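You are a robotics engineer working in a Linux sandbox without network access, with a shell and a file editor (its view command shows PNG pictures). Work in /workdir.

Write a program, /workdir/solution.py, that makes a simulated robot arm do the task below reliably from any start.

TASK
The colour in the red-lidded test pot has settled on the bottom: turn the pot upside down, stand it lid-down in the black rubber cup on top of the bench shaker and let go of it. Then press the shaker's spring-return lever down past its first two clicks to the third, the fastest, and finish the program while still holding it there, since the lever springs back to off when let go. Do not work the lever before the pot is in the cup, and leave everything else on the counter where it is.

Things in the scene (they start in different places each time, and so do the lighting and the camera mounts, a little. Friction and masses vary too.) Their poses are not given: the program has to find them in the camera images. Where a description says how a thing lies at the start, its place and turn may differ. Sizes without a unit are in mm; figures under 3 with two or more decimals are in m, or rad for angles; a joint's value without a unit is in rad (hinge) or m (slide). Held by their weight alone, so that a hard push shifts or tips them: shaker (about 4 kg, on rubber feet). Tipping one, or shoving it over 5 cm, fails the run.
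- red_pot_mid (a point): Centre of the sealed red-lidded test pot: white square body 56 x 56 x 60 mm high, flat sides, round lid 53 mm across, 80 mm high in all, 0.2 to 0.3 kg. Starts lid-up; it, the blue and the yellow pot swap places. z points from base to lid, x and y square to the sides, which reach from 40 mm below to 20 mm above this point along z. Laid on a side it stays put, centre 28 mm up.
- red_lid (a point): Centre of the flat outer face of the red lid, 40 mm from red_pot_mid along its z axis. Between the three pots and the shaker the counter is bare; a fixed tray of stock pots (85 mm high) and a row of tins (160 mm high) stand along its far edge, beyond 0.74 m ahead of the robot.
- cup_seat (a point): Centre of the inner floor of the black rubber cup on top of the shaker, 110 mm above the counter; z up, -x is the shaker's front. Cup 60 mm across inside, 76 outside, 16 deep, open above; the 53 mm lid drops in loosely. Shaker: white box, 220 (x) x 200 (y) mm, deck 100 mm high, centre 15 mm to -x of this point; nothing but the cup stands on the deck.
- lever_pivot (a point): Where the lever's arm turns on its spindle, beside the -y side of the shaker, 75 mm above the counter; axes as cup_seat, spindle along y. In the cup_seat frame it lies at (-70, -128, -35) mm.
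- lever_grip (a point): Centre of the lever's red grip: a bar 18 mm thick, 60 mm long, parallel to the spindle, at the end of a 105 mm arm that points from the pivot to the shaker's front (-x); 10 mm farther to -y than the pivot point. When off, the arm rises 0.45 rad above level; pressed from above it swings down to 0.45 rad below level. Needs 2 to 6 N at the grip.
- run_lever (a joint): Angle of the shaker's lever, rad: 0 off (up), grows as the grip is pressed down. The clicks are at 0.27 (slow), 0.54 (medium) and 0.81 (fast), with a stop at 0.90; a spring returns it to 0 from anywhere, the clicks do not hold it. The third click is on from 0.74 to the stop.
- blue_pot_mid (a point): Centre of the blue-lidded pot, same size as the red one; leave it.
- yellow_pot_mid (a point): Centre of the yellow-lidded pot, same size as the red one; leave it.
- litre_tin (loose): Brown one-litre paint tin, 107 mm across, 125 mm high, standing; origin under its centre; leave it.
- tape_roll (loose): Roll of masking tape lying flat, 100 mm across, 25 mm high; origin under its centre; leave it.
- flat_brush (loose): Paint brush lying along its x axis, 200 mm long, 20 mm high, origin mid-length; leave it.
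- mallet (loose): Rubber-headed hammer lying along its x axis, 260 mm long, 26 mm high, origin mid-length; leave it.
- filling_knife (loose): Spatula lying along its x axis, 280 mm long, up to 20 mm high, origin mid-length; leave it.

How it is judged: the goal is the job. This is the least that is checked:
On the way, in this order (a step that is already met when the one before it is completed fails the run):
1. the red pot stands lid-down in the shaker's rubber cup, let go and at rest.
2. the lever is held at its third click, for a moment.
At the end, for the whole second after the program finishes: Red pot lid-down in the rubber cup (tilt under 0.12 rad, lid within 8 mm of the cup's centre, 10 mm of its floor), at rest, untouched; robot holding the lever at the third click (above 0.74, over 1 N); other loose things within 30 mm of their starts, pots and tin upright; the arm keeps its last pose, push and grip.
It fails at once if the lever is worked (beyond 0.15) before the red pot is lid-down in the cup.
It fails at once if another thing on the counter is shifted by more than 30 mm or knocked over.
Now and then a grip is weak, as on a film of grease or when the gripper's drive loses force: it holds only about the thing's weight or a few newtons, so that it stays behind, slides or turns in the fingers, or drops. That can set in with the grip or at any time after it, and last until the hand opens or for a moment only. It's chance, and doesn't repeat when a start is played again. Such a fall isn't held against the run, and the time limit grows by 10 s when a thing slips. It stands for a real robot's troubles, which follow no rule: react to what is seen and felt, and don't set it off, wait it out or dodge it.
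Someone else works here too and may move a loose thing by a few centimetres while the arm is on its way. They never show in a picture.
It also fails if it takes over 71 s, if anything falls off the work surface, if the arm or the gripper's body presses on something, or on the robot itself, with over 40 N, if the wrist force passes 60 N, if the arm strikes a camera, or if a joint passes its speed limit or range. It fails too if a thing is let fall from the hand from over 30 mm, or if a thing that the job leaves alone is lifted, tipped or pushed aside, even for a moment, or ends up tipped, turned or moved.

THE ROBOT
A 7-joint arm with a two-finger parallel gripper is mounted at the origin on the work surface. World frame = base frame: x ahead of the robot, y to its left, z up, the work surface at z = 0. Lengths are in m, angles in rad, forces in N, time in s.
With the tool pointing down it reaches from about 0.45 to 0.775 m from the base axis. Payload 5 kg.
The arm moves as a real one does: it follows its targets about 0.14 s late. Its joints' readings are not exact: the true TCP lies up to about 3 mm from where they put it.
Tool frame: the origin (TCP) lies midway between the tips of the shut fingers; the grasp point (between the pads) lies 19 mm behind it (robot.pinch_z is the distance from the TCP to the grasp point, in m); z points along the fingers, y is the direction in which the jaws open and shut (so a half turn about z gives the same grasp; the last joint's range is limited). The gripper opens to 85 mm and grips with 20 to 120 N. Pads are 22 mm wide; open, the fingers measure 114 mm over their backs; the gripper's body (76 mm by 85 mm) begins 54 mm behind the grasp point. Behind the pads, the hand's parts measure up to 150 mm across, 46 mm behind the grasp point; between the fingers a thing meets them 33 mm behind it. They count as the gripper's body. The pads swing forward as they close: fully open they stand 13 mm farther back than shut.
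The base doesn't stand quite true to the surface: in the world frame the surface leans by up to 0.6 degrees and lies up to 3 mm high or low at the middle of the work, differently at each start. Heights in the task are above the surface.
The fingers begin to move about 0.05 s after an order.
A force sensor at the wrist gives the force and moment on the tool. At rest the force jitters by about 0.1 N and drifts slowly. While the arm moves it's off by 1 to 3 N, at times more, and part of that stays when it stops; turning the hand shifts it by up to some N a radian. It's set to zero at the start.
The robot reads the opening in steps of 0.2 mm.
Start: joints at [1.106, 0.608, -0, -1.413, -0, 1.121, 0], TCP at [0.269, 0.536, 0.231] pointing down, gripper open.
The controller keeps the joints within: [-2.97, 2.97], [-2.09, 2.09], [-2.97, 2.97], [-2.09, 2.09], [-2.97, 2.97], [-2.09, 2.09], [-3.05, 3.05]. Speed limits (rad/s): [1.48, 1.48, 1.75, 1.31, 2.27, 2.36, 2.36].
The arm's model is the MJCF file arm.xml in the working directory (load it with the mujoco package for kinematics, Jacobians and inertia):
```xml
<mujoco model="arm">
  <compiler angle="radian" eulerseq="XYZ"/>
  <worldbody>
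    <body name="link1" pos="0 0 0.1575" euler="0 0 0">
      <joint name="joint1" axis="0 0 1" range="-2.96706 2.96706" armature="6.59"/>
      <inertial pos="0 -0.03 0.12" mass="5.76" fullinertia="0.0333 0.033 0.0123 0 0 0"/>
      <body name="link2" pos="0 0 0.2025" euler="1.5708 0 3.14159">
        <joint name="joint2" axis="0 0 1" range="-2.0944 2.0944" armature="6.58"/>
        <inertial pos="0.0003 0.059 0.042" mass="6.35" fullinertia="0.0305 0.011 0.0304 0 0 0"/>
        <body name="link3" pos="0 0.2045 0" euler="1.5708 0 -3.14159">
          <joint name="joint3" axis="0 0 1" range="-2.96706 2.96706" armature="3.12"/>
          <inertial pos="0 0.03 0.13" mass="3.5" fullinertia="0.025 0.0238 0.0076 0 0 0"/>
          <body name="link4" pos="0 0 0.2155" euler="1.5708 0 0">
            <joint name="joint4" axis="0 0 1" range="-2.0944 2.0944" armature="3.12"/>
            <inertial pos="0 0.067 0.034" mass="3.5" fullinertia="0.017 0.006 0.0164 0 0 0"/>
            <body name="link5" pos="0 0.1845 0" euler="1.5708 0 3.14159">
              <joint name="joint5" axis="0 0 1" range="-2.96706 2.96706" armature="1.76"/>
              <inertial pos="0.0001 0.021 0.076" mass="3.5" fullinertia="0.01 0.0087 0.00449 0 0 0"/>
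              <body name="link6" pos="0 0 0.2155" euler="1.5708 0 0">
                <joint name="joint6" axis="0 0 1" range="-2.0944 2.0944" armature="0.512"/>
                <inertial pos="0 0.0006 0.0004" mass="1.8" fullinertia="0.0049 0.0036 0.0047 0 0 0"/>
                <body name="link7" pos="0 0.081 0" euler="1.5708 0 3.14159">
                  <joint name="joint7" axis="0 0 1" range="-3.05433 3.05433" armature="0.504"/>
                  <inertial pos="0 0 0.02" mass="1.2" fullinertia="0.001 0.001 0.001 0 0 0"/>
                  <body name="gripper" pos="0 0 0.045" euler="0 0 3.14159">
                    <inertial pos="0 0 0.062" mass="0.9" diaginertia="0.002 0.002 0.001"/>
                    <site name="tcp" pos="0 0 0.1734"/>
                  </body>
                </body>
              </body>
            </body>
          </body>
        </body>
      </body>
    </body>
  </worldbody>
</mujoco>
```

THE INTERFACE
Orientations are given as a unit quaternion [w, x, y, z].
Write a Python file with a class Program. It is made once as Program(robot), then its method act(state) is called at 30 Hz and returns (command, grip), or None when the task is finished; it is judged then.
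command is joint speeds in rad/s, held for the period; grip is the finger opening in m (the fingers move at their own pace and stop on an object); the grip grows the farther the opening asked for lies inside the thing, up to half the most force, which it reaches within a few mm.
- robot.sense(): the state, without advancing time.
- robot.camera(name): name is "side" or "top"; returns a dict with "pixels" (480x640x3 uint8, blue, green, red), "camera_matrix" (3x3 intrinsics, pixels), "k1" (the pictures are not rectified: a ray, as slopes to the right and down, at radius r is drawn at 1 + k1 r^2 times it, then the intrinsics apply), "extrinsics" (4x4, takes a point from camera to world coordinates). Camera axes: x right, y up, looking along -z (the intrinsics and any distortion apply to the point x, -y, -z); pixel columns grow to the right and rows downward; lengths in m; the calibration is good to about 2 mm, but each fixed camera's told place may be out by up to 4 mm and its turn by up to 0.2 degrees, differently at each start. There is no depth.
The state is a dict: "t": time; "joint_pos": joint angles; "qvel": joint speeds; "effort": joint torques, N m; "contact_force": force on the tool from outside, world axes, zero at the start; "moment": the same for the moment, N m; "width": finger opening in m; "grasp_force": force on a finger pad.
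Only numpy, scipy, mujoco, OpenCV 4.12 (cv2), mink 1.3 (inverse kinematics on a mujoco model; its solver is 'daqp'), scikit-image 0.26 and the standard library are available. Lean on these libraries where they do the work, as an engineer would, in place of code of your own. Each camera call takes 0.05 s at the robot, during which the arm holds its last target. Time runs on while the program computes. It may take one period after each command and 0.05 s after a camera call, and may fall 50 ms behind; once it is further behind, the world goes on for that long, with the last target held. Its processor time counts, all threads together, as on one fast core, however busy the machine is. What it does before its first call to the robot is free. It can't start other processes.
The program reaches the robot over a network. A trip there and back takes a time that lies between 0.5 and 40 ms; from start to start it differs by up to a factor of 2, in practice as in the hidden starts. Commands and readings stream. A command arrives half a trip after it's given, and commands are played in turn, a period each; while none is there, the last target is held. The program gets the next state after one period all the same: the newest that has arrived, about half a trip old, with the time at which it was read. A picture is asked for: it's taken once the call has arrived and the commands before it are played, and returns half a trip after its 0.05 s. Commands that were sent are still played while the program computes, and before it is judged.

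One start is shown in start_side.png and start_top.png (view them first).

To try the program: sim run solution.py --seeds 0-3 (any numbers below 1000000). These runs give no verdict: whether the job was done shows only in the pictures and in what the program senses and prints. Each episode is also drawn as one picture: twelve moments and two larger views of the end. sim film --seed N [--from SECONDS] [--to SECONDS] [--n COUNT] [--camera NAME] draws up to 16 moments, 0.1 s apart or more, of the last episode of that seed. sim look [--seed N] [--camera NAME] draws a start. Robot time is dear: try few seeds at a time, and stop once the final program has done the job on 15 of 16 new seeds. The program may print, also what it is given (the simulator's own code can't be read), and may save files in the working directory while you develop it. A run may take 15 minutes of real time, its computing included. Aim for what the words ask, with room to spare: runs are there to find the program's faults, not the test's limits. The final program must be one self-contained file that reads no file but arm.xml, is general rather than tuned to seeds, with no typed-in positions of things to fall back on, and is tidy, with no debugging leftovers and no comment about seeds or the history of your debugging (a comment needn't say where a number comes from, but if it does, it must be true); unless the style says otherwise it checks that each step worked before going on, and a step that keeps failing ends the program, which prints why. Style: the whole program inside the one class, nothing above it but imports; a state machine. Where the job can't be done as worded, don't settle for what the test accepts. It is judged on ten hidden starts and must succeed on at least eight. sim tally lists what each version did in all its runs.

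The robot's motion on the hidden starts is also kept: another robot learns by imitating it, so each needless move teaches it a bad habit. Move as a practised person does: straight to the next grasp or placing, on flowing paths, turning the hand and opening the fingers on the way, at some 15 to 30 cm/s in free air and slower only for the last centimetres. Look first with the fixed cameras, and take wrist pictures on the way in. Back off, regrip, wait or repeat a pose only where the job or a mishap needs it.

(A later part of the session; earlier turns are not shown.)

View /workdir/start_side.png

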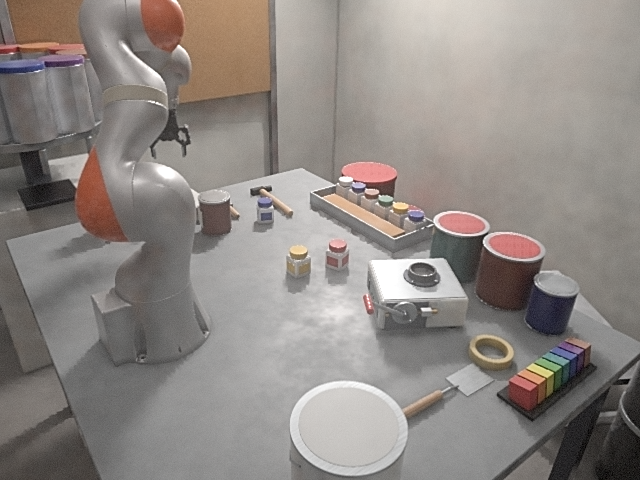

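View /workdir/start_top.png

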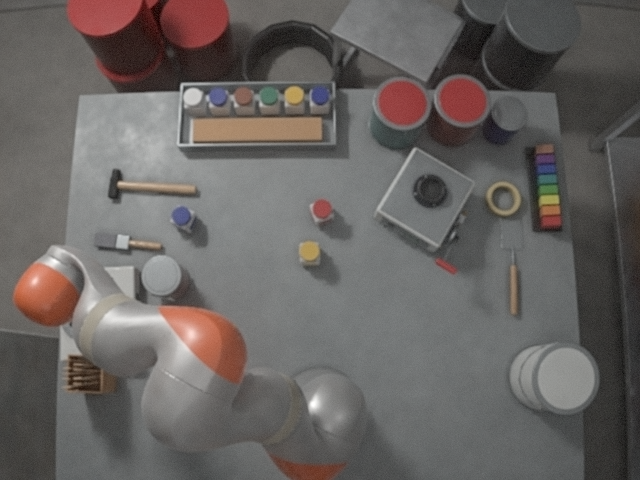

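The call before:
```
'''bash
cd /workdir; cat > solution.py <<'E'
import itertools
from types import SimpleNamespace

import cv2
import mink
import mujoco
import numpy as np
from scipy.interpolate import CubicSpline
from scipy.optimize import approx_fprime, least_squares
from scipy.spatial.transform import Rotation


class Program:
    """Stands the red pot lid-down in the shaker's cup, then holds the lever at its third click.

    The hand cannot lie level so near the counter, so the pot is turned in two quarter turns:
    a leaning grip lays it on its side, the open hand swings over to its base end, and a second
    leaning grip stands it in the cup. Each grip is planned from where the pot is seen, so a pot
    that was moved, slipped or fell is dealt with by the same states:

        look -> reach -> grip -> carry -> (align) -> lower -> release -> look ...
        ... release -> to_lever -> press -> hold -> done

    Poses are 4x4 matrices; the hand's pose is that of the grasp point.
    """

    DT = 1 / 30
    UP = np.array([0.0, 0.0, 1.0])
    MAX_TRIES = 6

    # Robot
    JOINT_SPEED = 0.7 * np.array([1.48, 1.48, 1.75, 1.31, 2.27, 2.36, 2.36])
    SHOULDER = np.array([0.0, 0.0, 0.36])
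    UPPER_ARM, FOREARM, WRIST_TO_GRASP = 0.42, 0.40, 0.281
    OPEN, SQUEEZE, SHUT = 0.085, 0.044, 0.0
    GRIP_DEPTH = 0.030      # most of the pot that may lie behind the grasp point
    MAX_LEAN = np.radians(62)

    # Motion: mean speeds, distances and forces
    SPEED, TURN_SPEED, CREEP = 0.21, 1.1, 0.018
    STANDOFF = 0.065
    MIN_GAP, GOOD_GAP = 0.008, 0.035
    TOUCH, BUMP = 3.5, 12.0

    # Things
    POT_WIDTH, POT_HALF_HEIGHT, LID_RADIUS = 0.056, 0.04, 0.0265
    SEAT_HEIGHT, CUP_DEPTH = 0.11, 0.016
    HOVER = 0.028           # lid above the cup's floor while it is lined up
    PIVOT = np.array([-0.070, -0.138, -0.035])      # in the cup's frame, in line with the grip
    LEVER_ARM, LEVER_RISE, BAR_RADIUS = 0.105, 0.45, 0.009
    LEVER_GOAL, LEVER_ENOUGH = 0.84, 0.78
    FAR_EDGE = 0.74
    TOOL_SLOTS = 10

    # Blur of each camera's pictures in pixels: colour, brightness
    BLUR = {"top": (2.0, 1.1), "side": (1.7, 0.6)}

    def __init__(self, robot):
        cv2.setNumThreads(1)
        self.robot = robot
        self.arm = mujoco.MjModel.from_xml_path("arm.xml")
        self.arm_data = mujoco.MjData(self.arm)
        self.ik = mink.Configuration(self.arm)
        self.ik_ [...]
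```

            if move is not None:
                move.pictures = [(move.duration - 0.75, self._best_camera(move))]
                return move
        return None

    def _plan_grip(self):
        """The reach for the grip that gets the job done soonest with room to spare."""
        self._set_fingers(self.OPEN)
        self.spots = self._bare_spots()
        hand = self._hand(self.target)
        options = []
        for grip, cost in self.grips:
            end, held = self.pot @ grip, np.linalg.inv(grip)
            if -end[2, 2] < np.cos(self.MAX_LEAN + 0.1) or abs(end[2, 1]) > 0.6 or not self._within_reach(end):
                continue
            cost += self._travel_time(hand, end) + self._crowding(self._gap(end, self.pot, False))
            if np.isfinite(cost):
                options.append((cost + 20 * (not self._fits_cup(held)), end, held))
        options.sort(key=lambda option: option[0])
        for first in range(0, len(options), 4):
            batch = [(cost, end, held, self._placements(end, held)) for cost, end, held in options[first:first + 4]]
            batch = sorted((item for item in batch if item[3]), key=lambda item: item[0] + item[3][0].cost)
            for _, end, held, places in batch:
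                move = self._reach_path(end)
                if move is not None and self._plan_place(move.end, held, True, places=places):
                    return move
        return None

    def _on_lever(self, rotation, angle, above=0.0):
        """Hand pose with the shut fingertips on top of the lever's grip."""
        tip = self._apply(self.cup, self._bar(angle) + [0, -0.004, self.BAR_RADIUS + above])
        return self._pose(rotation, tip - self.pinch * rotation[:, 2])

    def _plan_lever(self):
        hand = self._hand(self.target)
        self._set_fingers(self.SHUT)
        bar = self.scene.geom("bar").id
        options = []
        for yaw, flip, lean_x, lean_y in itertools.product((0, -0.5, 0.5), (0, np.pi), *[(0, -0.25, 0.25)] * 2):
            rotation = (self.cup[:3, :3] @ self._turn([lean_x, lean_y, 0], 1.0)
                        @ self._turn(self.UP, yaw + flip) @ self._turn([0, 1, 0], np.pi))
            ends = np.array([self._on_lever(rotation, 0, 0.02), self._on_lever(rotation, 0.9)])
            if self._within_reach(ends).all():
                self.slack[bar] = 1.0
                gap = self._gap(ends[1], self.pot, False)
                self.slack[bar] = 0.0
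                cost = self._travel_time(hand, ends[0]) + abs(yaw) + 4 * np.hypot(lean_x, lean_y)
                options.append((cost + self._crowding(gap + 0.012), ends[0]))
        self._set_fingers(self.OPEN)
        astride = np.linalg.norm(hand[:3, 3] - self.pot[:3, 3]) < 0.07
        for cost, end in sorted(options, key=lambda option: option[0]):
            move = np.isfinite(cost) and self._path(
                self.target, end, -self.STANDOFF * hand[:3, 2] * astride, -0.03 * self.UP,
                lambda pose: self._gap(pose, self.pot, False))
            if move:
                near = [np.linalg.norm(pose[:3, 3] - self.pot[:3, 3]) < 0.09 for pose in move.hands]
                move.free = move.spline.x[np.flatnonzero(near)[-1]] + 0.2 if any(near) else 0.0
                move.pictures = [(0.45, "side")] if astride else []
                return move
        return None

    def _lever_stroke(self, start, end):
        """Follow the grip's arc down to `end`, from `start` or else from just above the lever."""
        rotation = self._hand(self.target)[:3, :3]
        begin = -0.2 if start is None else start
        times = np.linspace(0, 0.4 + 1.5 * (end - begin), 12)
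        angles = begin + (end - begin) * self._ramp(times, 0, times[-1])
        hands = [self._on_lever(rotation, max(angle, 0), -0.1 * min(angle, 0)) for angle in angles]
        return self._trace(self.target, times, hands) or self._line(hands[0], hands[0])

    # ------------------------------------------------------------------ cameras

    def _pictures(self, *names):
        views = []
        for name in names:
            shot = self.robot.camera(name)
            blue, green, red = cv2.split(shot["pixels"].astype(np.float32))
            yellowness = np.maximum(green - blue, 0)
            views.append(SimpleNamespace(
                name=name, matrix=np.array(shot["camera_matrix"]), k1=shot["k1"],
                rotation=np.array(shot["extrinsics"])[:3, :3],
                eye=np.array(shot["extrinsics"])[:3, 3] + self.camera_shift[name],
                grey=0.114 * blue + 0.587 * green + 0.299 * red,
                red=np.maximum(red - green - yellowness, -10), blue=blue - np.maximum(red, green),
                yellow=yellowness - np.maximum(red - green - yellowness, 0)))
        self.now = self.robot.sense()
        self._show_arm(self.now["joint_pos"], self.now["width"])
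        return views

    def _show_arm(self, joints, width):
        self._put("hand", self._hand(joints))
        for name, link, back in (("upper_arm", "link3", 0.2045), ("forearm", "link5", 0.1845)):
            body = self.arm_data.body(link)
            rotation = body.xmat.reshape(3, 3)
            self._put(name, self._pose(rotation, body.xpos - back * rotation[:, 2]))
        self._set_fingers(width)

    @staticmethod
    def _project(view, points):
        local = (points - view.eye) @ view.rotation
        slopes = local[..., :2] * [-1, 1] / local[..., 2:]
        slopes *= 1 + view.k1 * np.sum(slopes ** 2, axis=-1, keepdims=True)
        return slopes * view.matrix.diagonal()[:2] + view.matrix[:2, 2]

    @staticmethod
    def _rays(view, pixels):
        pixels = np.asarray(pixels, float).reshape(-1, 1, 2)
        slopes = cv2.undistortPoints(pixels, view.matrix, np.array([view.k1, 0, 0, 0]))[:, 0]
        rays = np.column_stack([slopes[:, 0], -slopes[:, 1], -np.ones(len(slopes))]) @ view.rotation.T
        return rays / np.linalg.norm(rays, axis=1, keepdims=True)

    def _at_height(self, view, pixels, height):
        rays = self._rays(view, pixels)
        return view.eye + rays * (height - view.eye[2]) / rays[:, 2:]

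    def _sample(self, view, image, points):
        pixels = self._project(view, points).astype(np.float32)
        return cv2.remap(image, pixels.reshape(-1, pixels.shape[-2], 2), None,
                         cv2.INTER_LINEAR).reshape(pixels.shape[:-1])

    def _hidden(self, eye, rays, distance, ignore=()):
        """Which rays meet something nearer than `distance`, or something reddish anywhere."""
        mujoco.mj_kinematics(self.scene, self.scene_data)
        geoms, depths = np.empty(len(rays), np.int32), np.empty(len(rays))
        mujoco.mj_multiRay(self.scene, self.scene_data, eye, rays.ravel(), np.uint8([1, 1, 0, 0, 0, 0]),
                           True, -1, geoms, depths, None, len(rays), 5.0)
        blocked = (depths < distance) | (self.scene.geom_group[geoms] == 1)
        return (geoms >= 0) & blocked & ~np.isin(geoms, [self.scene.geom(name).id for name in ignore])

    def _visible(self, eye, points, ignore=()):
        rays = np.atleast_2d(points) - eye
        distances = np.linalg.norm(rays, axis=1)
        return 1 - np.mean(self._hidden(eye, rays / distances[:, None], distances, ignore))

    def _best_camera(self, move, held=None):
        """The camera that will see most of the pot near the end of a move."""
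        joints = move.spline(move.duration - 0.7)
        self._show_arm(joints, self.OPEN)
        pot = self.pot if held is None else self._hand(joints) @ held
        points = self._apply(pot, np.vstack([self._ring(0.026, z) for z in (-0.01, 0.035)]))
        return max(self.eyes, key=lambda name: self._visible(self.eyes[name], points))

    @staticmethod
    def _blobs(mask, least):
        contours, _ = cv2.findContours(mask.astype(np.uint8), cv2.RETR_EXTERNAL, cv2.CHAIN_APPROX_NONE)
        return [contour[:, 0] for contour in contours if cv2.contourArea(contour) >= least]

    def _patches(self, view, mask, height, least=25):
        """Blobs of a mask as rectangles at a given height: centre, length, width, direction."""
        for blob in self._blobs(mask, least):
            outline = self._at_height(view, blob, height)[:, :2]
            centre, (a, b), degrees = cv2.minAreaRect(outline.astype(np.float32))
            yield SimpleNamespace(centre=np.array([*centre, height]), length=max(a, b), width=min(a, b),
                                  yaw=np.radians(degrees + 90 * (b > a)))

    # ------------------------------------------------------------------ fitting shapes to pictures

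    @staticmethod
    def _ring(radius, z, count=16):
        angles = np.linspace(0, 2 * np.pi, count, endpoint=False)
        return np.column_stack([radius * np.cos(angles), radius * np.sin(angles), np.full(count, z)])

    def _pot_parts(self, eye):
        """The pot's convex parts as seen from `eye`, nearest first: (corners, red?)."""
        top, bottom = self._ring(self.LID_RADIUS, 0.04), self._ring(self.LID_RADIUS, 0.023)
        lid = [(top, True)] * int(eye[2] > 0.04) + [(np.vstack([top, bottom]), True)]
        body = []
        for side in range(4):
            turn = self._turn(self.UP, side * np.pi / 2)
            if eye @ turn[:, 0] > 0.028:
                for half, heights, red in ((0.019, (-0.024, 0.005), True), (0.028, (-0.04, 0.02), False)):
                    body.append((np.array([[0.028, y, z] for y in (-half, half) for z in heights]) @ turn.T, red))
        body.append((np.array(list(itertools.product((-0.028, 0.028), (-0.028, 0.028), (-0.04, 0.02)))), False))
        return lid + body if eye[2] > 0.02 else body + lid

    def _cup_parts(self, eye):
        """The cup's mouth, rim, wall and flange."""
        rim = self._ring(0.038, self.CUP_DEPTH, 24)
        shapes = [self._ring(0.030, self.CUP_DEPTH, 24), rim, np.vstack([rim, self._ring(0.038, -0.005, 24)]),
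                  np.vstack([self._ring(0.048, -0.005, 24), self._ring(0.048, -0.010, 24)])]
        return [(shape, False) for shape in shapes]

    def _window(self, view, parts, pose, ignore):
        """The pixels round a thing that nothing else is in the way of; None if too few."""
        parts = parts((view.eye - pose[:3, 3]) @ pose[:3, :3])
        corners = np.vstack([shape for shape, _ in parts])
        outline = self._project(view, self._apply(pose, corners))
        low = np.maximum(outline.min(axis=0).astype(int) - 7, 0)
        high = np.minimum(outline.max(axis=0).astype(int) + 8, view.grey.shape[::-1])
        if np.any(high - low < 12):
            return None
        grid = np.stack(np.meshgrid(*map(np.arange, low, high)), axis=-1)
        inside = np.zeros(grid.shape[:2], np.uint8)
        cv2.fillConvexPoly(inside, cv2.convexHull(np.round(outline - low).astype(np.int32)), 1)
        distance = np.linalg.norm(pose[:3, 3] - view.eye)
        hidden = self._hidden(view.eye, self._rays(view, grid), distance, ignore).reshape(inside.shape)
        shown = 1 - cv2.dilate(hidden.astype(np.uint8), np.ones((3, 3), np.uint8))
        if np.sum(inside * shown) < 0.2 * np.sum(inside):
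            return None
        near = cv2.dilate(inside, cv2.getStructuringElement(cv2.MORPH_ELLIPSE, (13, 13)))
        crop = np.s_[low[1]:high[1], low[0]:high[0]]
        return SimpleNamespace(
            view=view, corners=corners, splits=np.cumsum([len(shape) for shape, _ in parts])[:-1],
            is_red=np.array([red for _, red in parts]), red=view.red[crop].ravel(), grey=view.grey[crop],
            grid=np.vstack([grid.reshape(-1, 2).T, np.ones(inside.size)]).astype(np.float32),
            shown=shown.astype(np.float32), used=(near * shown).ravel() > 0)

    def _compare(self, window, pose):
        """Draw the thing at `pose`, each part in the shade that suits best, and subtract the picture."""
        shape, used = window.grey.shape, window.used
        pixels = self._project(window.view, self._apply(pose, window.corners)).astype(np.float32)
        rest, layers = np.ones(window.grey.size, np.float32), []
        for points in np.split(pixels, window.splits):
            a = cv2.convexHull(points)[:, 0]
            b = np.concatenate([a[1:], a[:1]])
            lines = np.array([a[:, 1] - b[:, 1], b[:, 0] - a[:, 0], np.zeros(len(a))], np.float32)
            lines /= np.hypot(lines[0], lines[1]) + 1e-9
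            lines[2] = -lines[0] * a[:, 0] - lines[1] * a[:, 1]
            layers.append(rest * np.clip((lines.T @ window.grid).min(axis=0) + 0.5, 0, 1))
            rest = rest - layers[-1]

        def blurred(image, sigma):
            return cv2.GaussianBlur(image.reshape(shape), (0, 0), sigma).ravel()

        def misfit(basis, values):
            basis = np.array(basis, float)[:, used]
            shades = np.linalg.solve(basis @ basis.T + 0.05 * np.eye(len(basis)), basis @ values[used])
            return shades @ basis - values[used], shades

        colour_blur, grey_blur = self.BLUR[window.view.name]
        reds = [blurred(layer, colour_blur) for layer, red in zip(layers, window.is_red) if red]
        colour, shades = misfit(reds + [np.ones(len(rest))], window.red)
        rest = blurred(rest, grey_blur)
        outside = rest ** 6 * window.shown.ravel()
        background = blurred(outside * window.grey.ravel(), 1.5) / (blurred(outside, 1.5) + 1e-6)
        grey, _ = misfit([blurred(layer, grey_blur) for layer in layers], window.grey.ravel() - rest * background)
        areas = np.array([layer[used].sum() for layer in reds])
        window.redness = areas @ shades[:-1] / (areas.sum() + 1e-6)
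        window.mismatch = np.mean(colour ** 2) / (np.var(window.red[used]) + 1e-6)
        return np.concatenate([colour, 0.7 * grey]) / 10

    def _fit(self, views, parts, pose, freedom, rounds=6, ignore=()):
        """Adjust a pose to the pictures. Each row of `freedom` is a likely shift and turn."""
        windows = [window for view in views if (window := self._window(view, parts, pose, ignore))]
        if not windows:
            return None

        def moved(x):
            twist = x @ freedom
            return self._pose(self._turn(twist[3:], 1.0) @ pose[:3, :3], pose[:3, 3] + twist[:3])

        def residuals(x):
            guess = moved(x)
            return np.concatenate([self._compare(window, guess) for window in windows] + [2 * x])

        x = np.zeros(len(freedom))
        if rounds:
            x = least_squares(residuals, x, lambda x: approx_fprime(x, residuals, 0.04), loss="soft_l1",
                              xtol=0.02, ftol=0.002, max_nfev=rounds).x
        cost = np.mean(np.sqrt(1 + residuals(x) ** 2) - 1)
        mismatch = np.mean([window.mismatch if window.redness > 10 else 1.0 for window in windows])
        return SimpleNamespace(pose=moved(x), cost=cost, mismatch=mismatch, cameras=len(windows))

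    @staticmethod
    def _freedom(shifts, *turns):
        """Rows for `_fit`: spreads along x, y and z, and turns as rotation vectors."""
        rows = [np.concatenate([shift, np.zeros(3)]) for shift in np.diag(shifts) if shift.any()]
        return np.array(rows + [np.concatenate([np.zeros(3), turn]) for turn in turns])

    # ------------------------------------------------------------------ finding things

    def _lever_grips(self, top):
        height = self.counter + self.SEAT_HEIGHT + self._bar(0)[2]
        return [patch for patch in self._patches(top, top.red > 28, height)
                if 0.05 < patch.length < 0.08 and patch.width < 0.036]

    def _find_shaker(self, views):
        """Find the dark cup that goes with the lever's red grip, and bring both cameras to agree on it."""
        top, bar = views[0], self._bar(0) * [1, 1, 0]
        disc = np.vstack([self._ring(radius, -0.005) for radius in (0.02, 0.041)])
        deck = np.vstack([self._ring(radius, -0.01) for radius in (0.058, 0.07)])
        best, brightness = (0.2, None, None), np.log(top.grey + 10)
        for grip in self._lever_grips(top):
            for yaw in grip.yaw + np.add.outer([-np.pi / 2, np.pi / 2], np.arange(-0.3, 0.3, 0.015)).ravel():
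                seat = np.array([*grip.centre[:2], self.SEAT_HEIGHT]) - self._turn(self.UP, yaw) @ bar
                contrast = (np.percentile(self._sample(top, brightness, seat + deck), 25)
                            - np.mean(self._sample(top, brightness, seat + disc)))
                if contrast > best[0]:
                    best = (contrast, seat, grip.centre)
        _, seat, grip = best
        if seat is None:
            return False
        freedom = self._freedom([0.008, 0.008, 0])
        fits = [self._fit([view], self._cup_parts, self._pose(position=seat), freedom, 12) for view in views]
        if None in fits:
            return False
        seen = [fit.pose[:3, 3] for fit in fits]
        rays = [(point - view.eye) / np.linalg.norm(point - view.eye) for point, view in zip(seen, views)]
        across = [np.eye(3) - np.outer(ray, ray) for ray in rays]
        level = 2.5 * np.outer(self.UP, self.UP)
        seat = np.linalg.solve(sum(across) + level, sum(a @ point for a, point in zip(across, seen)) + level @ seen[0])
        for view, a, point in zip(views, across, seen):
            self.camera_shift[view.name] = a @ (seat - point)
            view.eye = view.eye + self.camera_shift[view.name]
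        self.eyes = {view.name: view.eye for view in views}
        self.counter = seat[2] - self.SEAT_HEIGHT
        self._set_shaker(seat, seat + grip - seen[0])
        return True

    def _set_shaker(self, seat, grip):
        bar = self._bar(0)
        yaw = np.arctan2(*(grip - seat)[1::-1]) - np.arctan2(bar[1], bar[0])
        self.cup = self._pose(self._turn(self.UP, yaw), seat)
        self._put("shaker", self.cup)

    def _follow_shaker(self, views):
        """If the lever's grip has moved, the shaker has: fit the cup again. True if so."""
        expected = self._apply(self.cup, self._bar(0))
        around = expected + self._ring(0.035, 0)
        grips = [grip.centre for grip in self._lever_grips(views[0])]
        if not grips or self._visible(views[0].eye, around, ["bar"]) < 1:
            return False
        grip = min(grips, key=lambda centre: np.linalg.norm(centre - expected))
        if not 0.007 < np.linalg.norm(grip - expected) < 0.07:
            return False
        guess = self._shifted(self.cup, grip - expected)
        self._put("shaker", self._shifted(guess, -self.UP))
        fit = self._fit(views, self._cup_parts, guess, self._freedom([0.008, 0.008, 0]), 12)
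        self._set_shaker((guess if fit is None else fit.pose)[:3, 3], grip)
        return True

    def _find_far_edge(self, top):
        """Keep-out zones for the stock pots and the row of tins, from their lids."""
        stock = [lid.centre[0] for colour in (top.blue, top.yellow) for lid in self._patches(top, colour > 25, 0.085)
                 if lid.centre[0] > self.FAR_EDGE and lid.length < 0.08 and lid.width > 0.04]
        tins = [lid.centre[1] for lid in self._patches(top, top.red > 15, 0.16)
                if self.FAR_EDGE < lid.centre[0] < self.FAR_EDGE + 0.2 and lid.width > 0.09]
        front = max(self.FAR_EDGE, min(stock, default=0) - 0.06)
        self._put("stock", self._pose(position=[front, 0, 0]))
        self._put("tins", self._pose(position=[self.FAR_EDGE, max(tins, default=1) + 0.1, 0]))

    def _find_other_pots(self, top):
        """Update the blue and yellow pots where their lids show. True if one has moved."""
        moved = False
        for name in ("blue", "yellow"):
            colour = getattr(top, name)
            lids = [lid for level in (20, 40, 60) for lid in self._patches(top, colour > level, self.counter + 0.08)
                    if lid.centre[0] < self.FAR_EDGE and lid.width > 0.04 and lid.length < 0.075]
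            if name in self.others:
                lids = [lid for lid in lids if np.linalg.norm((lid.centre - self.others[name])[:2]) < 0.1]
            if lids:
                lid = min(lids, key=lambda lid: abs(lid.length - 0.055) + abs(lid.width - 0.055))
                place = np.array([*lid.centre[:2], self.counter])
                moved |= np.linalg.norm(place - self.others.get(name, place)) > 0.01
                self.others[name] = place
                self._put(name, self._pose(position=place))
        return moved

    def _find_tin(self, side):
        """The litre tin is where the side camera sees a brown wall with bare counter below and beside it."""
        brown = np.clip(side.red / (side.grey + 20), 0.04, 0.16)
        places = np.stack(np.meshgrid(np.arange(0.1, 0.62, 0.008), np.arange(0.15, 0.7, 0.008), [self.counter]), -1)
        places = places.reshape(-1, 1, 3)
        facing = self._turn(self.UP, np.arctan2(*(side.eye - places.mean(axis=(0, 1)))[1::-1]))
        arc = np.array([[np.cos(a), np.sin(a), 0] for a in np.arcsin(np.linspace(-0.85, 0.85, 7))]) @ facing.T
        wall = np.vstack([0.0535 * arc + z * self.UP for z in (0.012, 0.04, 0.075, 0.11)])
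        beside = np.vstack([0.08 * arc] + [[0.064 * side_ * facing[:, 1] + z * self.UP for z in (0.02, 0.05, 0.08)]
                                           for side_ in (-1, 1)])
        scores = (self._sample(side, brown, places + wall).mean(axis=1)
                  - self._sample(side, brown, places + beside).mean(axis=1))
        if scores.max() > 0.02:
            self._put("tin", self._pose(position=places[np.argmax(scores), 0]))

    def _find_tools(self, top):
        """Low things show by their wooden handles; the tape has much the same colour."""
        tools = [patch for patch in self._patches(top, top.yellow > 16, self.counter + 0.015, 60)
                 if 0.25 < patch.centre[0] < self.FAR_EDGE and patch.length > 0.06 and abs(patch.centre[1]) < 0.65]
        yellow = self.others.get("yellow", np.full(3, np.inf))
        tools = [tool for tool in tools if np.linalg.norm((tool.centre - yellow)[:2]) > 0.03]
        for i, tool in enumerate(tools[:self.TOOL_SLOTS]):
            self.scene.geom(f"tool{i}").size[:2] = tool.length / 2, tool.width / 2
            self._put(f"tool{i}", self._pose(self._turn(self.UP, tool.yaw), [*tool.centre[:2], 0.013]))

    def _update_surroundings(self, views):
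        self._follow_shaker(views)
        self._find_other_pots(views[0])
        if self.pot is None:
            self._find_tin(views[1])
            self._find_tools(views[0])

    def _fit_resting_pot(self, views, guess, rounds=6):
        freedom = self._freedom([0.008, 0.008, 0.003], 0.25 * self.UP)
        return self._fit(views, self._pot_parts, guess, freedom, rounds)

    def _red_places(self, views):
        """Places on the counter or the deck where a red patch could be the pot, likeliest first."""
        places = []
        for view, support in itertools.product(views, (0, 0.1, self.SEAT_HEIGHT + self.CUP_DEPTH)):
            for patch in self._patches(view, view.red > 22, self.counter + support + 0.05, 15):
                x, y, _ = local = (patch.centre - self.cup[:3, 3]) @ self.cup[:3, :3]
                on_shaker = abs(x + 0.015) < 0.11 and abs(y) < 0.1
                if (on_shaker != (support > 0) or (support > 0.1 and np.hypot(*local[:2]) > 0.06)
                        or not 0.2 < patch.centre[0] < self.FAR_EDGE + 0.02 or abs(patch.centre[1]) > 0.6
                        or not self._visible(view.eye, patch.centre)):
                    continue
                cloud = patch.centre + np.vstack([self._ring(0.018, z) for z in (-0.02, 0.0, 0.02)])
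                score = sum(np.sqrt(max(self._sample(v, v.red, cloud).mean(), 0)) for v in views)
                places.append((score, patch.centre - 0.05 * self.UP))
        distinct = []
        for _, place in sorted(places, key=lambda item: -item[0]):
            if all(np.linalg.norm(place - other) > 0.02 for other in distinct):
                distinct.append(place)
        return distinct[:4]

    def _find_pot(self, views):
        """The resting pot's pose: where it is expected, else upright somewhere, else any way up."""
        if self.pot is not None:
            fit = self._fit_resting_pot(views, self.pot, 8)
            if fit is not None and fit.mismatch < 0.12:
                return fit.pose
        places = self._red_places(views)
        fits = []
        for kinds in ({"upright": 3}, {"lying": 12, "inverted": 3}):
            for place in places:
                guesses = [self._shifted(pose, place) for kind, turns in kinds.items()
                           for pose in self._resting_poses(kind, turns)]
                rough = [fit for guess in guesses if (fit := self._fit_resting_pot(views, guess, 4))]
                if rough:
                    fit = self._fit_resting_pot(views, min(rough, key=lambda fit: fit.cost).pose, 8)
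                    fits += [fit] if fit else []
                    if fit and fit.mismatch < 0.08:
                        return fit.pose
        freedom = self._freedom([0.008] * 3, *(0.25 * np.eye(3)))
        fits = [self._fit(views, self._pot_parts, fit.pose, freedom, 15)
                for fit in sorted(fits, key=lambda fit: fit.mismatch)[:3]]
        fits = [fit for fit in fits if fit and fit.mismatch < 0.3]
        return min(fits, key=lambda fit: fit.mismatch).pose if fits else None

    def _find_held_pot(self, views, expected):
        """The held pot's pose; it can have slid between the pads or turned about the jaws' axis."""
        hand = self._hand(self.now["joint_pos"])
        freedom = self._freedom([0.004] * 3, 0.06 * hand[:3, 1])
        fit = self._fit(views, self._pot_parts, expected, freedom, 10)
        if fit is not None and fit.mismatch < 0.12 and self._angle(fit.pose, expected) < 0.05:
            return fit.pose
        freedom = self._freedom([0.008] * 3, 0.2 * hand[:3, 1])
        held = np.linalg.inv(hand) @ expected
        guesses = [hand @ self._pose(self._turn([0, 1, 0], turn)) @ held for turn in np.arange(-1.6, 1.61, 0.4)]
        fits = [fit for guess in guesses if (fit := self._fit(views, self._pot_parts, guess, freedom, 5))]
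        if not fits:
            return None
        fit = self._fit(views, self._pot_parts, min(fits, key=lambda fit: fit.mismatch).pose, freedom, 10)
        return fit.pose if fit is not None and fit.mismatch < 0.3 else None

    def _note_hand_offset(self, pot):
        """A pot just let go stands midway between the jaws, which shows the hand's offset along them."""
        hand = self._hand(self.target)
        along = hand[:3, 1] @ (pot[:3, 3] - hand[:3, 3])
        if self._angle(pot, self.pot) < 0.1 and abs(along) < 0.01:
            self.hand_offset = self.hand_offset + along * hand[:3, 1]

    def _scene_changed(self, camera):
        """On the way in: has the pot been moved, or something else into the hand's way?"""
        views = self._pictures(camera)
        fit = self._fit(views, self._pot_parts, self.pot, self._freedom([0.006, 0.006, 0]), 3)
        if fit is not None and (fit.mismatch > 0.3 or np.linalg.norm(fit.pose[:3, 3] - self.pot[:3, 3]) > 0.006):
            return True
        if camera == "top" and self._find_other_pots(views[0]):
            return self._gap(self.move.hands[-1], self.pot, False) < self.MIN_GAP
        return False

    def _slipped(self, camera):
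        """On the way down: has the pot turned or slid in the fingers?"""
        views = self._pictures(camera)
        hand = self._hand(self.now["joint_pos"])
        expected = hand @ self.held
        fit = self._fit(views, self._pot_parts, expected, self._freedom([0.006] * 3, 0.15 * hand[:3, 1]), 4)
        return fit is not None and (fit.mismatch > 0.3 or self._angle(fit.pose, expected) > 0.2)

    def _still_seated(self, camera):
        views = self._pictures(camera)
        fit = self._fit(views, self._pot_parts, self.pot, self._freedom([0.002, 0.002, 0.006]), 3)
        return fit is not None and fit.mismatch < 0.3 and self._seated(fit.pose)

    def _lever_angle(self, side):
        angles = np.arange(-0.1, 1.0, 0.01)
        along = np.outer(np.linspace(-0.024, 0.024, 9), [0, 1, 0])
        points = self._apply(self.cup, np.array([self._bar(angle) + along for angle in angles]))
        return angles[np.argmax(self._sample(side, side.red, points).mean(axis=1))]
E
sed -i 's/^        self.pinch = robot.pinch_z/        self.grips = list(self._grips())\n        self.pinch = robot.pinch_z/' solution.py
cat > dev/offline.py <<'E'
import sys,time; sys.path.insert(0,'dev'); sys.path.insert(0,'.')
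from cam import load
import numpy as np, cv2, solution
np.set_printoptions(precision=3,suppress=True,linewidth=160)
class R:
    pinch_z=.0187
    def __init__(s,d): s.d=d
    def camera(s,n): return s.d[n][0]
    def sense(s): return s.d['state']
def draw(p,v,im):
    m,d=p.scene,p.scene_data
    import mujoco,itertools; mujoco.mj_kinematics(m,d)
    for g in range(m.ngeom):
        t=m.geom_type[g]; s=m.geom_size[g]
        if t==6 and s.max()<.5: P=np.array(list(itertools.product((-1,1),repeat=3)))*s
        elif t==5: P=np.vstack([p._ring(s[0],z) for z in(-s[1],s[1])])
        elif t==3: P=np.vstack([p._ring(s[0],z) for z in(-s[1],s[1])])
        elif t==2: P=np.vstack([p._ring(s[0]*np.cos(a),s[0]*np.sin(a)) for a in np.linspace(-1.5,1.5,7)])
        else: continue
        if d.geom_xpos[g][2]<-.3: continue
        u=p._project(v,P@d.geom_xmat[g].reshape(3,3).T+d.geom_xpos[g])
        cv2.polylines(im,[cv2.convexHull((u*16).astype(np.int32))],True,(0,255,0),1,cv2.LINE_AA,4)
    return im
if __name__=='__main__':
  T=[]
  for i in map(int,sys.argv[1:]) if len(sys.argv)>1 else range(24):
    d=load(i); r=R(d); p=solution.Program(r); p.now=d['state']; p.target=p.now['joint_pos'].copy()
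    t0=time.process_time(); V=p._pictures('top','side'); ok=p._find_shaker(V)
    if not ok: print(i,'NO SHAKER'); continue
    p._find_far_edge(V[0]); p._update_surroundings(V); t1=time.process_time(); p.pot=p._find_pot(V); t2=time.process_time()
    if p.pot is None: print(i,'NO POT'); continue
    f=p._fit_resting_pot(V,p.pot,0)
    p._put('pot',p.pot)
    T.append(np.hstack([draw(p,V[0],d['top'][0]['pixels'].copy())[120:340,60:540],draw(p,V[1],d['side'][0]['pixels'].copy())[140:360,140:500]]))
    t3=time.process_time();mv=p._plan_grip(); t4=time.process_time()
    print(i,'cup',p.cup[:3,3],'pot',p.pot[:3,3],'mis %.3f'%f.mismatch,len(p.others),'far',p.scene_data.mocap_pos[0,0].round(2),p.scene_data.mocap_pos[1,1].round(2),'t %.2f %.2f %.2f'%(t1-t0,t2-t1,t4-t3))
    if mv is None: print('   NO PLAN'); continue
    def info(n,mv,gap):
        h=p._hand(mv.end); Q=mv.spline(np.linspace(0,mv.duration,50))
        print('    %s T=%.1f pace %.2f at'%(n,mv.duration/mv.pace,mv.pace),h[:3,3],'lean az %4.0f tilt %2.0f gap %2.0f zmax %.2f'%(np.degrees(np.arctan2(-h[1,2],-h[0,2])),np.degrees(np.arccos(-h[2,2])),gap*1000,max(x[2,3] for x in mv.hands)),'trav',np.abs(np.diff(Q,axis=0)).sum(0).round(1),mv.pictures and mv.pictures[0][1])
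    for k in range(2):
        info('reach',mv,p._gap(p._hand(mv.end),p.pot,False))
        p.target=mv.end; p.held=p._centred(np.linalg.inv(p._hand(p.target))@p.pot)
        pl=p._plan_place(p.target,p.held,True); 
        if pl is None: print('   NO PLACE');break
        info('carry',pl.move,p._gap(p._hand(pl.move.end),p._hand(pl.move.end)@p.held,True))
        p.pot=pl.pot; p.target=p._solve(pl.move.end,pl.pot@np.linalg.inv(p.held))
        if pl.in_cup: break
        t3=time.process_time();mv=p._plan_grip(); print('     replan %.2f'%(time.process_time()-t3))
        if mv is None: print('   NO PLAN2');break
    else: print('   NOT IN CUP')
    mv=p._plan_lever()
    if mv is None: print('   NO LEVER'); continue
    info('lever',mv,0)
  while len(T)%2: T.append(T[-1]*0)
  for k in range(0,len(T),12): cv2.imwrite(f'dev/o{k//12}.png',np.vstack([np.hstack(T[i:i+2]) for i in range(k,min(k+12,len(T)),2)]))
E
OMP_NUM_THREADS=1 python dev/offline.py
```

```text
0 cup [ 0.541 -0.226  0.109] pot [0.593 0.147 0.04 ] mis 0.005 2 far 0.83 -0.13 t 0.09 0.14 0.16
    reach T=3.5 pace 0.88 at [0.608 0.145 0.052] lean az   -4 tilt 35 gap 22 zmax 0.25 trav [0.9 0.9 0.  1.3 0.1 1.  0.3] side
    carry T=3.2 pace 0.83 at [0.623 0.105 0.052] lean az   76 tilt 55 gap 32 zmax 0.09 trav [0.3 0.6 0.  0.8 0.8 0.9 2.2] top
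     replan 0.04
    reach T=2.3 pace 0.61 at [0.615 0.076 0.034] lean az -104 tilt 35 gap 22 zmax 0.04 trav [0.6 0.6 0.  0.8 1.6 1.1 1.5] []
    carry T=2.6 pace 0.88 at [ 0.544 -0.221  0.196] lean az   60 tilt 55 gap 12 zmax 0.21 trav [0.1 0.5 0.  0.3 1.7 0.8 1.4] []
    lever T=2.1 pace 1.00 at [ 0.365 -0.355  0.168] lean az  -44 tilt  0 gap  0 zmax 0.26 trav [0.8 0.6 0.  0.6 0.8 0.8 0.3] side
1 cup [ 0.538 -0.256  0.108] pot [ 0.511 -0.005  0.037] mis 0.016 2 far 0.74 -0.13 t 0.08 0.13 1.72
   NO PLAN
2 cup [ 0.58  -0.308  0.11 ] pot [0.658 0.033 0.042] mis 0.004 2 far 0.83 -0.13 t 0.06 0.13 0.14
    reach T=4.4 pace 0.86 at [0.647 0.022 0.051] lean az -135 tilt 45 gap 22 zmax 0.30 trav [1.4 1.1 0.  0.9 1.6 0.8 2.4] top
    carry T=4.3 pace 0.52 at [0.621 0.021 0.053] lean az   85 tilt 45 gap 35 zmax 0.13 trav [0.6 0.6 0.  0.6 2.3 0.9 1.7] side
     replan 0.04
    reach T=2.0 pace 0.64 at [ 0.618 -0.006  0.035] lean az  -95 tilt 35 gap 22 zmax 0.04 trav [0.6 0.3 0.  0.3 1.5 0.7 1.5] []
    carry T=2.4 pace 0.96 at [ 0.584 -0.302  0.197] lean az   60 tilt 55 gap 12 zmax 0.21 trav [0.1 0.5 0.  0.4 1.6 0.6 1.3] []
    lever T=2.5 pace 0.94 at [ 0.364 -0.333  0.169] lean az  -42 tilt  0 gap  0 zmax 0.31 trav [0.7 0.7 0.  0.9 0.9 1.  0.8] side
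3 cup [ 0.626 -0.266  0.11 ] pot [0.502 0.365 0.035] mis 0.012 2 far 0.83 -0.13 t 0.06 0.14 0.18
    reach T=3.5 pace 0.58 at [0.515 0.358 0.044] lean az  -29 tilt 45 gap 22 zmax 0.25 trav [0.7 0.8 0.  0.8 0.6 0.8 2.5] side
    carry T=2.9 pace 0.76 at [0.537 0.302 0.053] lean az  111 tilt 45 gap 23 zmax 0.08 trav [0.4 0.6 0.  0.6 1.3 0.8 1.7] side
     replan 0.03
    reach T=2.3 pace 0.61 at [0.547 0.276 0.034] lean az  -69 tilt 45 gap 22 zmax 0.04 trav [0.7 0.4 0.  0.4 1.6 0.9 1.7] []
    carry T=3.3 pace 1.00 at [ 0.629 -0.26   0.196] lean az   60 tilt 45 gap 12 zmax 0.21 trav [0.3 0.6 0.  0.6 1.6 0.5 1.4] []
   NO LEVER
4 cup [ 0.605 -0.226  0.111] pot [0.561 0.154 0.04 ] mis 0.007 2 far 0.82 -0.13 t 0.06 0.13 0.17
    reach T=3.9 pace 0.78 at [0.576 0.151 0.049] lean az  -12 tilt 45 gap 22 zmax 0.25 trav [1.  1.  0.  1.4 0.3 1.1 0.4] side
    carry T=3.6 pace 0.64 at [0.537 0.103 0.054] lean az  108 tilt 45 gap 35 zmax 0.12 trav [0.4 0.8 0.  1.1 1.2 1.1 2.2] side
     replan 0.03
    reach T=4.0 pace 0.52 at [0.546 0.076 0.035] lean az  -72 tilt 45 gap 22 zmax 0.09 trav [0.9 0.6 0.  0.5 1.7 1.  1.9] top
    carry T=2.3 pace 0.99 at [ 0.607 -0.219  0.197] lean az   75 tilt 45 gap 12 zmax 0.21 trav [0.1 0.6 0.  0.3 1.5 0.3 1.5] []
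    lever T=2.0 pace 1.00 at [ 0.455 -0.383  0.169] lean az  -40 tilt  0 gap  0 zmax 0.24 trav [0.7 0.3 0.  0.3 0.8 0.5 0.2] side
5 cup [ 0.516 -0.255  0.11 ] pot [0.566 0.227 0.044] mis 0.010 2 far 0.83 -0.13 t 0.06 0.14 0.09
    reach T=4.4 pace 0.63 at [0.564 0.213 0.053] lean az  -97 tilt 45 gap 22 zmax 0.25 trav [1.2 0.6 0.  0.8 1.2 1.  2.4] top
    carry T=3.5 pace 0.59 at [0.581 0.074 0.053] lean az   83 tilt 45 gap 35 zmax 0.09 trav [0.4 0.5 0.  0.5 1.9 0.8 1.8] side
     replan 0.02
    reach T=2.7 pace 0.54 at [0.578 0.046 0.035] lean az  -97 tilt 45 gap 22 zmax 0.04 trav [0.7 0.4 0.  0.4 1.7 1.  1.8] []
    carry T=2.6 pace 0.87 at [ 0.52  -0.249  0.197] lean az   60 tilt 45 gap 12 zmax 0.21 trav [0.1 0.6 0.  0.2 1.7 0.5 1.6] []
    lever T=2.3 pace 1.00 at [ 0.313 -0.332  0.168] lean az  -47 tilt  0 gap  0 zmax 0.32 trav [0.7 0.6 0.  0.6 0.7 0.8 0.4] side
6 cup [ 0.541 -0.261  0.111] pot [0.625 0.289 0.04 ] mis 0.015 2 far 0.83 -0.13 t 0.06 0.13 0.24
    reach T=2.5 pace 1.00 at [0.612 0.296 0.049] lean az  151 tilt 45 gap 22 zmax 0.25 trav [0.4 0.4 0.  0.2 1.3 0.5 1.1] side
    carry T=3.7 pace 0.58 at [0.586 0.252 0.054] lean az  -49 tilt 45 gap 35 zmax 0.09 trav [0.6 0.5 0.  0.6 1.9 1.  1.5] side
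     replan 0.17
    reach T=0.7 pace 1.00 at [0.586 0.252 0.044] lean az  -49 tilt 45 gap 22 zmax 0.04 trav [0. 0. 0. 0. 0. 0. 0.] []
    carry T=1.4 pace 1.00 at [0.586 0.252 0.054] lean az  -49 tilt 45 gap 35 zmax 0.08 trav [0.  0.1 0.  0.  0.  0.1 0. ] side
     replan 0.17
   NOT IN CUP
    lever T=4.0 pace 1.00 at [ 0.408 -0.433  0.17 ] lean az  -47 tilt  0 gap  0 zmax 0.20 trav [1.  0.8 0.  0.9 0.6 0.7 1.4] side
7 cup [ 0.575 -0.251  0.111] pot [0.518 0.457 0.044] mis 0.007 2 far 0.83 -0.13 t 0.05 0.13 0.15
    reach T=2.8 pace 0.71 at [0.522 0.443 0.055] lean az  -76 tilt 35 gap 22 zmax 0.25 trav [0.7 0.5 0.  0.4 0.9 0.5 2. ] side
    carry T=2.7 pace 0.76 at [0.537 0.321 0.053] lean az  104 tilt 55 gap 35 zmax 0.09 trav [0.4 0.5 0.  0.5 1.6 0.8 1.3] side
     replan 0.03
    reach T=3.6 pace 0.62 at [0.545 0.291 0.035] lean az  -76 tilt 45 gap 22 zmax 0.08 trav [0.8 0.7 0.  0.8 1.7 1.2 1.7] top
    carry T=3.3 pace 1.00 at [ 0.578 -0.245  0.197] lean az   60 tilt 45 gap 12 zmax 0.22 trav [0.3 0.6 0.  0.4 1.7 0.5 1.5] []
    lever T=2.0 pace 1.00 at [ 0.404 -0.385  0.169] lean az  -44 tilt  0 gap  0 zmax 0.24 trav [0.7 0.4 0.  0.5 0.7 0.6 0.3] side
8 cup [ 0.554 -0.141  0.109] pot [0.632 0.032 0.036] mis 0.007 2 far 0.82 -0.13 t 0.05 0.14 0.07
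    reach T=3.3 pace 1.00 at [0.635 0.047 0.045] lean az   78 tilt 45 gap 22 zmax 0.25 trav [0.8 0.7 0.  0.6 0.7 0.5 0.8] top
    carry T=2.8 pace 0.77 at [0.621 0.13  0.052] lean az  -82 tilt 45 gap 35 zmax 0.08 trav [0.4 0.5 0.  0.4 1.5 0.7 1.6] side
     replan 0.02
    reach T=1.9 pace 0.66 at [0.617 0.157 0.034] lean az   98 tilt 35 gap 22 zmax 0.04 trav [0.6 0.3 0.  0.3 1.5 0.7 1.5] []
    carry T=3.2 pace 0.72 at [ 0.557 -0.147  0.195] lean az  -60 tilt 55 gap 12 zmax 0.21 trav [1.  0.8 0.  0.9 1.1 1.2 1.7] []
    lever T=3.9 pace 0.74 at [ 0.364 -0.247  0.167] lean az  -34 tilt  0 gap  0 zmax 0.20 trav [0.3 1.  0.  1.5 0.5 1.4 2.2] side
9 cup [ 0.581 -0.169  0.11 ] pot [0.482 0.042 0.038] mis 0.005 2 far 0.83 -0.13 t 0.05 0.13 0.95
   NO PLAN
10 cup [ 0.548 -0.287  0.111] pot [0.669 0.087 0.041] mis 0.008 2 far 0.83 -0.13 t 0.07 0.14 0.15
    reach T=3.1 pace 1.00 at [0.664 0.101 0.05 ] lean az  108 tilt 45 gap 22 zmax 0.25 trav [0.7 0.5 0.  0.2 0.9 0.3 0.9] top
    carry T=3.3 pace 0.64 at [ 0.62  -0.016  0.054] lean az  -92 tilt 45 gap 35 zmax 0.09 trav [0.8 0.5 0.  0.4 1.7 0.8 1.5] top
     replan 0.02
    reach T=2.5 pace 0.64 at [0.621 0.012 0.035] lean az   88 tilt 55 gap 22 zmax 0.04 trav [0.7 0.5 0.  0.4 1.7 1.  1.7] []
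    carry T=4.0 pace 0.58 at [ 0.553 -0.291  0.197] lean az  -45 tilt 35 gap 12 zmax 0.21 trav [0.9 1.  0.  1.2 1.  1.3 2.2] []
    lever T=3.7 pace 0.52 at [ 0.362 -0.41   0.168] lean az -143 tilt 20 gap  0 zmax 0.27 trav [1.2 0.7 1.2 1.3 0.8 1.1 0.1] side
11 cup [ 0.584 -0.085  0.11 ] pot [0.485 0.06  0.039] mis 0.007 2 far 0.82 -0.13 t 0.05 0.12 0.55
   NO PLAN
12 cup [ 0.584 -0.109  0.111] pot [0.493 0.069 0.037] mis 0.009 2 far 0.83 -0.13 t 0.05 0.14 0.67
   NO PLAN
13 cup [ 0.609 -0.232  0.109] pot [0.537 0.205 0.04 ] mis 0.004 2 far 0.83 -0.13 t 0.06 0.13 0.69
   NO PLAN
14 cup [ 0.592 -0.107  0.11 ] pot [0.627 0.197 0.037] mis 0.007 2 far 0.83 -0.13 t 0.06 0.15 0.08
    reach T=2.7 pace 1.00 at [0.627 0.212 0.046] lean az   91 tilt 45 gap 22 zmax 0.25 trav [0.5 0.7 0.  0.8 0.6 0.6 0.8] top
    carry T=2.7 pace 0.78 at [0.63  0.189 0.053] lean az  -69 tilt 45 gap 35 zmax 0.09 trav [0.6 0.6 0.  0.6 1.4 0.8 1.5] side
     replan 0.09
    reach T=1.8 pace 0.70 at [0.62  0.214 0.034] lean az  111 tilt 35 gap 22 zmax 0.04 trav [0.6 0.3 0.  0.3 1.4 0.7 1.4] []
    carry T=2.8 pace 0.82 at [ 0.594 -0.113  0.196] lean az  -75 tilt 55 gap 12 zmax 0.22 trav [1.1 0.9 0.  0.7 1.4 1.  1.5] []
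    lever T=2.1 pace 0.99 at [ 0.532 -0.316  0.168] lean az  -31 tilt  0 gap  0 zmax 0.20 trav [0.2 0.5 0.  0.7 0.7 0.9 1.3] side
15 cup [ 0.55  -0.245  0.108] pot [0.632 0.233 0.041] mis 0.010 2 far 0.82 -0.13 t 0.06 0.13 0.09
    reach T=3.6 pace 0.83 at [0.635 0.218 0.05 ] lean az  -76 tilt 45 gap 22 zmax 0.25 trav [1.2 0.7 0.  1.  0.8 1.  2.3] top
    carry T=2.6 pace 0.82 at [0.621 0.084 0.051] lean az   84 tilt 45 gap 35 zmax 0.09 trav [0.4 0.5 0.  0.3 1.5 0.6 1.5] side
     replan 0.02
    reach T=2.3 pace 0.61 at [0.618 0.056 0.033] lean az  -96 tilt 45 gap 22 zmax 0.04 trav [0.6 0.4 0.  0.5 1.6 0.9 1.6] []
    carry T=2.5 pace 0.90 at [ 0.553 -0.239  0.195] lean az   60 tilt 45 gap 12 zmax 0.21 trav [0.1 0.5 0.  0.2 1.7 0.5 1.5] []
    lever T=2.2 pace 1.00 at [ 0.34  -0.303  0.167] lean az  -42 tilt  0 gap  0 zmax 0.27 trav [0.7 0.6 0.  0.7 0.7 0.8 0.6] side
16 cup [ 0.556 -0.059  0.111] pot [0.429 0.437 0.037] mis 0.010 2 far 0.83 -0.13 t 0.06 0.13 0.11
    reach T=2.8 pace 0.61 at [0.442 0.443 0.049] lean az   26 tilt 35 gap 22 zmax 0.25 trav [0.4 0.9 0.  1.2 0.2 0.9 0.3] side
    carry T=3.2 pace 0.83 at [0.537 0.272 0.054] lean az  106 tilt 55 gap 35 zmax 0.09 trav [0.1 0.6 0.  0.8 0.9 0.8 2.2] side
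     replan 0.03
    reach T=2.4 pace 0.60 at [0.545 0.243 0.036] lean az  -74 tilt 35 gap 22 zmax 0.04 trav [0.7 0.5 0.  0.5 1.6 0.9 1.6] []
    carry T=2.6 pace 0.88 at [ 0.556 -0.053  0.198] lean az   90 tilt 55 gap 12 zmax 0.21 trav [0.2 0.5 0.  0.1 1.7 0.5 1.5] []
    lever T=2.2 pace 1.00 at [ 0.418 -0.227  0.17 ] lean az  -29 tilt  0 gap  0 zmax 0.26 trav [0.9 0.5 0.  0.4 0.9 0.7 0.3] side
17 cup [ 0.538 -0.312  0.11 ] pot [0.431 0.354 0.042] mis 0.011 2 far 0.82 -0.13 t 0.05 0.13 0.09
    reach T=3.9 pace 0.54 at [0.434 0.34  0.051] lean az  -78 tilt 45 gap 22 zmax 0.26 trav [0.9 0.7 0.  0.6 1.2 0.7 2.6] top
    carry T=3.7 pace 0.57 at [0.578 0.217 0.053] lean az  102 tilt 45 gap 35 zmax 0.09 trav [0.4 0.6 0.  0.6 2.  0.8 1.8] side
     replan 0.02
    reach T=2.3 pace 0.62 at [0.584 0.19  0.035] lean az  -78 tilt 45 gap 22 zmax 0.04 trav [0.7 0.4 0.  0.4 1.6 0.9 1.6] []
    carry T=3.2 pace 1.00 at [ 0.541 -0.306  0.197] lean az   60 tilt 45 gap 12 zmax 0.21 trav [0.2 0.6 0.  0.3 1.6 0.4 1.5] []
    lever T=2.3 pace 1.00 at [ 0.321 -0.327  0.168] lean az  -46 tilt  0 gap  0 zmax 0.27 trav [0.7 0.6 0.  0.7 0.8 0.8 0.8] side
18 cup [ 0.57  -0.234  0.111] pot [0.438 0.274 0.043] mis 0.009 2 far 0.83 -0.13 t 0.06 0.14 0.10
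    reach T=2.3 pace 1.00 at [0.452 0.269 0.052] lean az  -18 tilt 45 gap 22 zmax 0.25 trav [0.8 0.6 0.  0.4 0.4 0.6 0.5] side
    carry T=3.3 pace 0.66 at [0.575 0.214 0.054] lean az  122 tilt 45 gap 35 zmax 0.09 trav [0.4 0.5 0.  0.4 1.4 0.8 1.9] side
     replan 0.02
    reach T=2.4 pace 0.60 at [0.59  0.19  0.036] lean az  -58 tilt 45 gap 22 zmax 0.04 trav [0.7 0.4 0.  0.5 1.6 0.9 1.7] []
    carry T=2.8 pace 1.00 at [ 0.573 -0.228  0.198] lean az   60 tilt 45 gap 12 zmax 0.22 trav [0.1 0.6 0.  0.3 1.4 0.3 1.5] []
    lever T=2.0 pace 1.00 at [ 0.407 -0.378  0.169] lean az  -43 tilt  0 gap  0 zmax 0.24 trav [0.7 0.4 0.  0.5 0.7 0.6 0.3] side
19 cup [ 0.508 -0.281  0.109] pot [0.444 0.09  0.041] mis 0.008 2 far 0.83 -0.13 t 0.06 0.14 1.65
   NO PLAN
20 cup [ 0.569 -0.203  0.111] pot [ 0.613 -0.026  0.038] mis 0.004 2 far 0.83 -0.13 t 0.06 0.13 0.10
    reach T=3.4 pace 1.00 at [ 0.612 -0.011  0.047] lean az   93 tilt 45 gap 21 zmax 0.25 trav [0.8 0.5 0.  0.2 0.9 0.3 0.8] top
    carry T=3.1 pace 0.69 at [0.62  0.068 0.054] lean az  -87 tilt 45 gap 34 zmax 0.09 trav [0.5 0.5 0.  0.2 1.7 0.6 1.6] side
     replan 0.03
    reach T=2.4 pace 0.65 at [0.619 0.096 0.035] lean az   93 tilt 55 gap 22 zmax 0.04 trav [0.7 0.5 0.  0.5 1.7 1.  1.6] []
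    carry T=3.7 pace 0.60 at [ 0.573 -0.207  0.197] lean az  -45 tilt 35 gap 12 zmax 0.22 trav [0.9 1.  0.  1.1 1.1 1.1 2.1] []
    lever T=3.2 pace 0.69 at [ 0.365 -0.278  0.169] lean az   63 tilt  0 gap  0 zmax 0.32 trav [0.9 0.7 0.9 1.4 0.7 1.2 0.2] side
21 cup [ 0.514 -0.14   0.109] pot [0.632 0.308 0.032] mis 0.007 2 far 0.83 -0.13 t 0.06 0.14 0.14
    reach T=4.5 pace 0.60 at [0.626 0.294 0.041] lean az -111 tilt 45 gap 22 zmax 0.25 trav [1.  0.6 0.  0.7 1.5 1.  2.3] top
    carry T=4.0 pace 0.53 at [0.58  0.309 0.052] lean az   89 tilt 45 gap 35 zmax 0.12 trav [0.5 0.8 0.  1.  2.1 1.2 1.7] side
     replan 0.02
    reach T=2.1 pace 0.60 at [0.58  0.282 0.034] lean az  -91 tilt 35 gap 22 zmax 0.04 trav [0.5 0.5 0.  0.9 1.5 1.1 1.4] []
    carry T=2.8 pace 1.00 at [ 0.517 -0.134  0.195] lean az   60 tilt 55 gap 12 zmax 0.21 trav [0.1 0.5 0.  0.2 1.7 0.8 1.5] []
    lever T=2.1 pace 0.97 at [ 0.374 -0.307  0.167] lean az  -39 tilt  0 gap  0 zmax 0.23 trav [0.8 0.6 0.  0.6 0.7 0.8 0.4] side
22 cup [ 0.569 -0.248  0.11 ] pot [ 0.521 -0.042  0.037] mis 0.004 2 far 0.83 -0.13 t 0.05 0.12 1.08
   NO PLAN
23 cup [ 0.543 -0.177  0.111] pot [0.579 0.339 0.034] mis 0.016 2 far 0.83 -0.13 t 0.06 0.13 0.09
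    reach T=2.1 pace 1.00 at [0.568 0.349 0.044] lean az  138 tilt 45 gap 22 zmax 0.25 trav [0.3 0.5 0.  0.2 1.  0.5 0.9] top
    carry T=3.2 pace 0.65 at [0.627 0.217 0.054] lean az  -42 tilt 45 gap 35 zmax 0.08 trav [0.7 0.7 0.  0.9 1.5 1.1 1.5] side
     replan 0.15
    reach T=0.7 pace 1.00 at [0.627 0.217 0.044] lean az  -42 tilt 45 gap 22 zmax 0.04 trav [0. 0. 0. 0. 0. 0. 0.] []
    carry T=1.4 pace 1.00 at [0.627 0.217 0.054] lean az  -42 tilt 45 gap 35 zmax 0.08 trav [0.  0.1 0.  0.1 0.  0.  0. ] side
     replan 0.15
   NOT IN CUP
   NO LEVER
```

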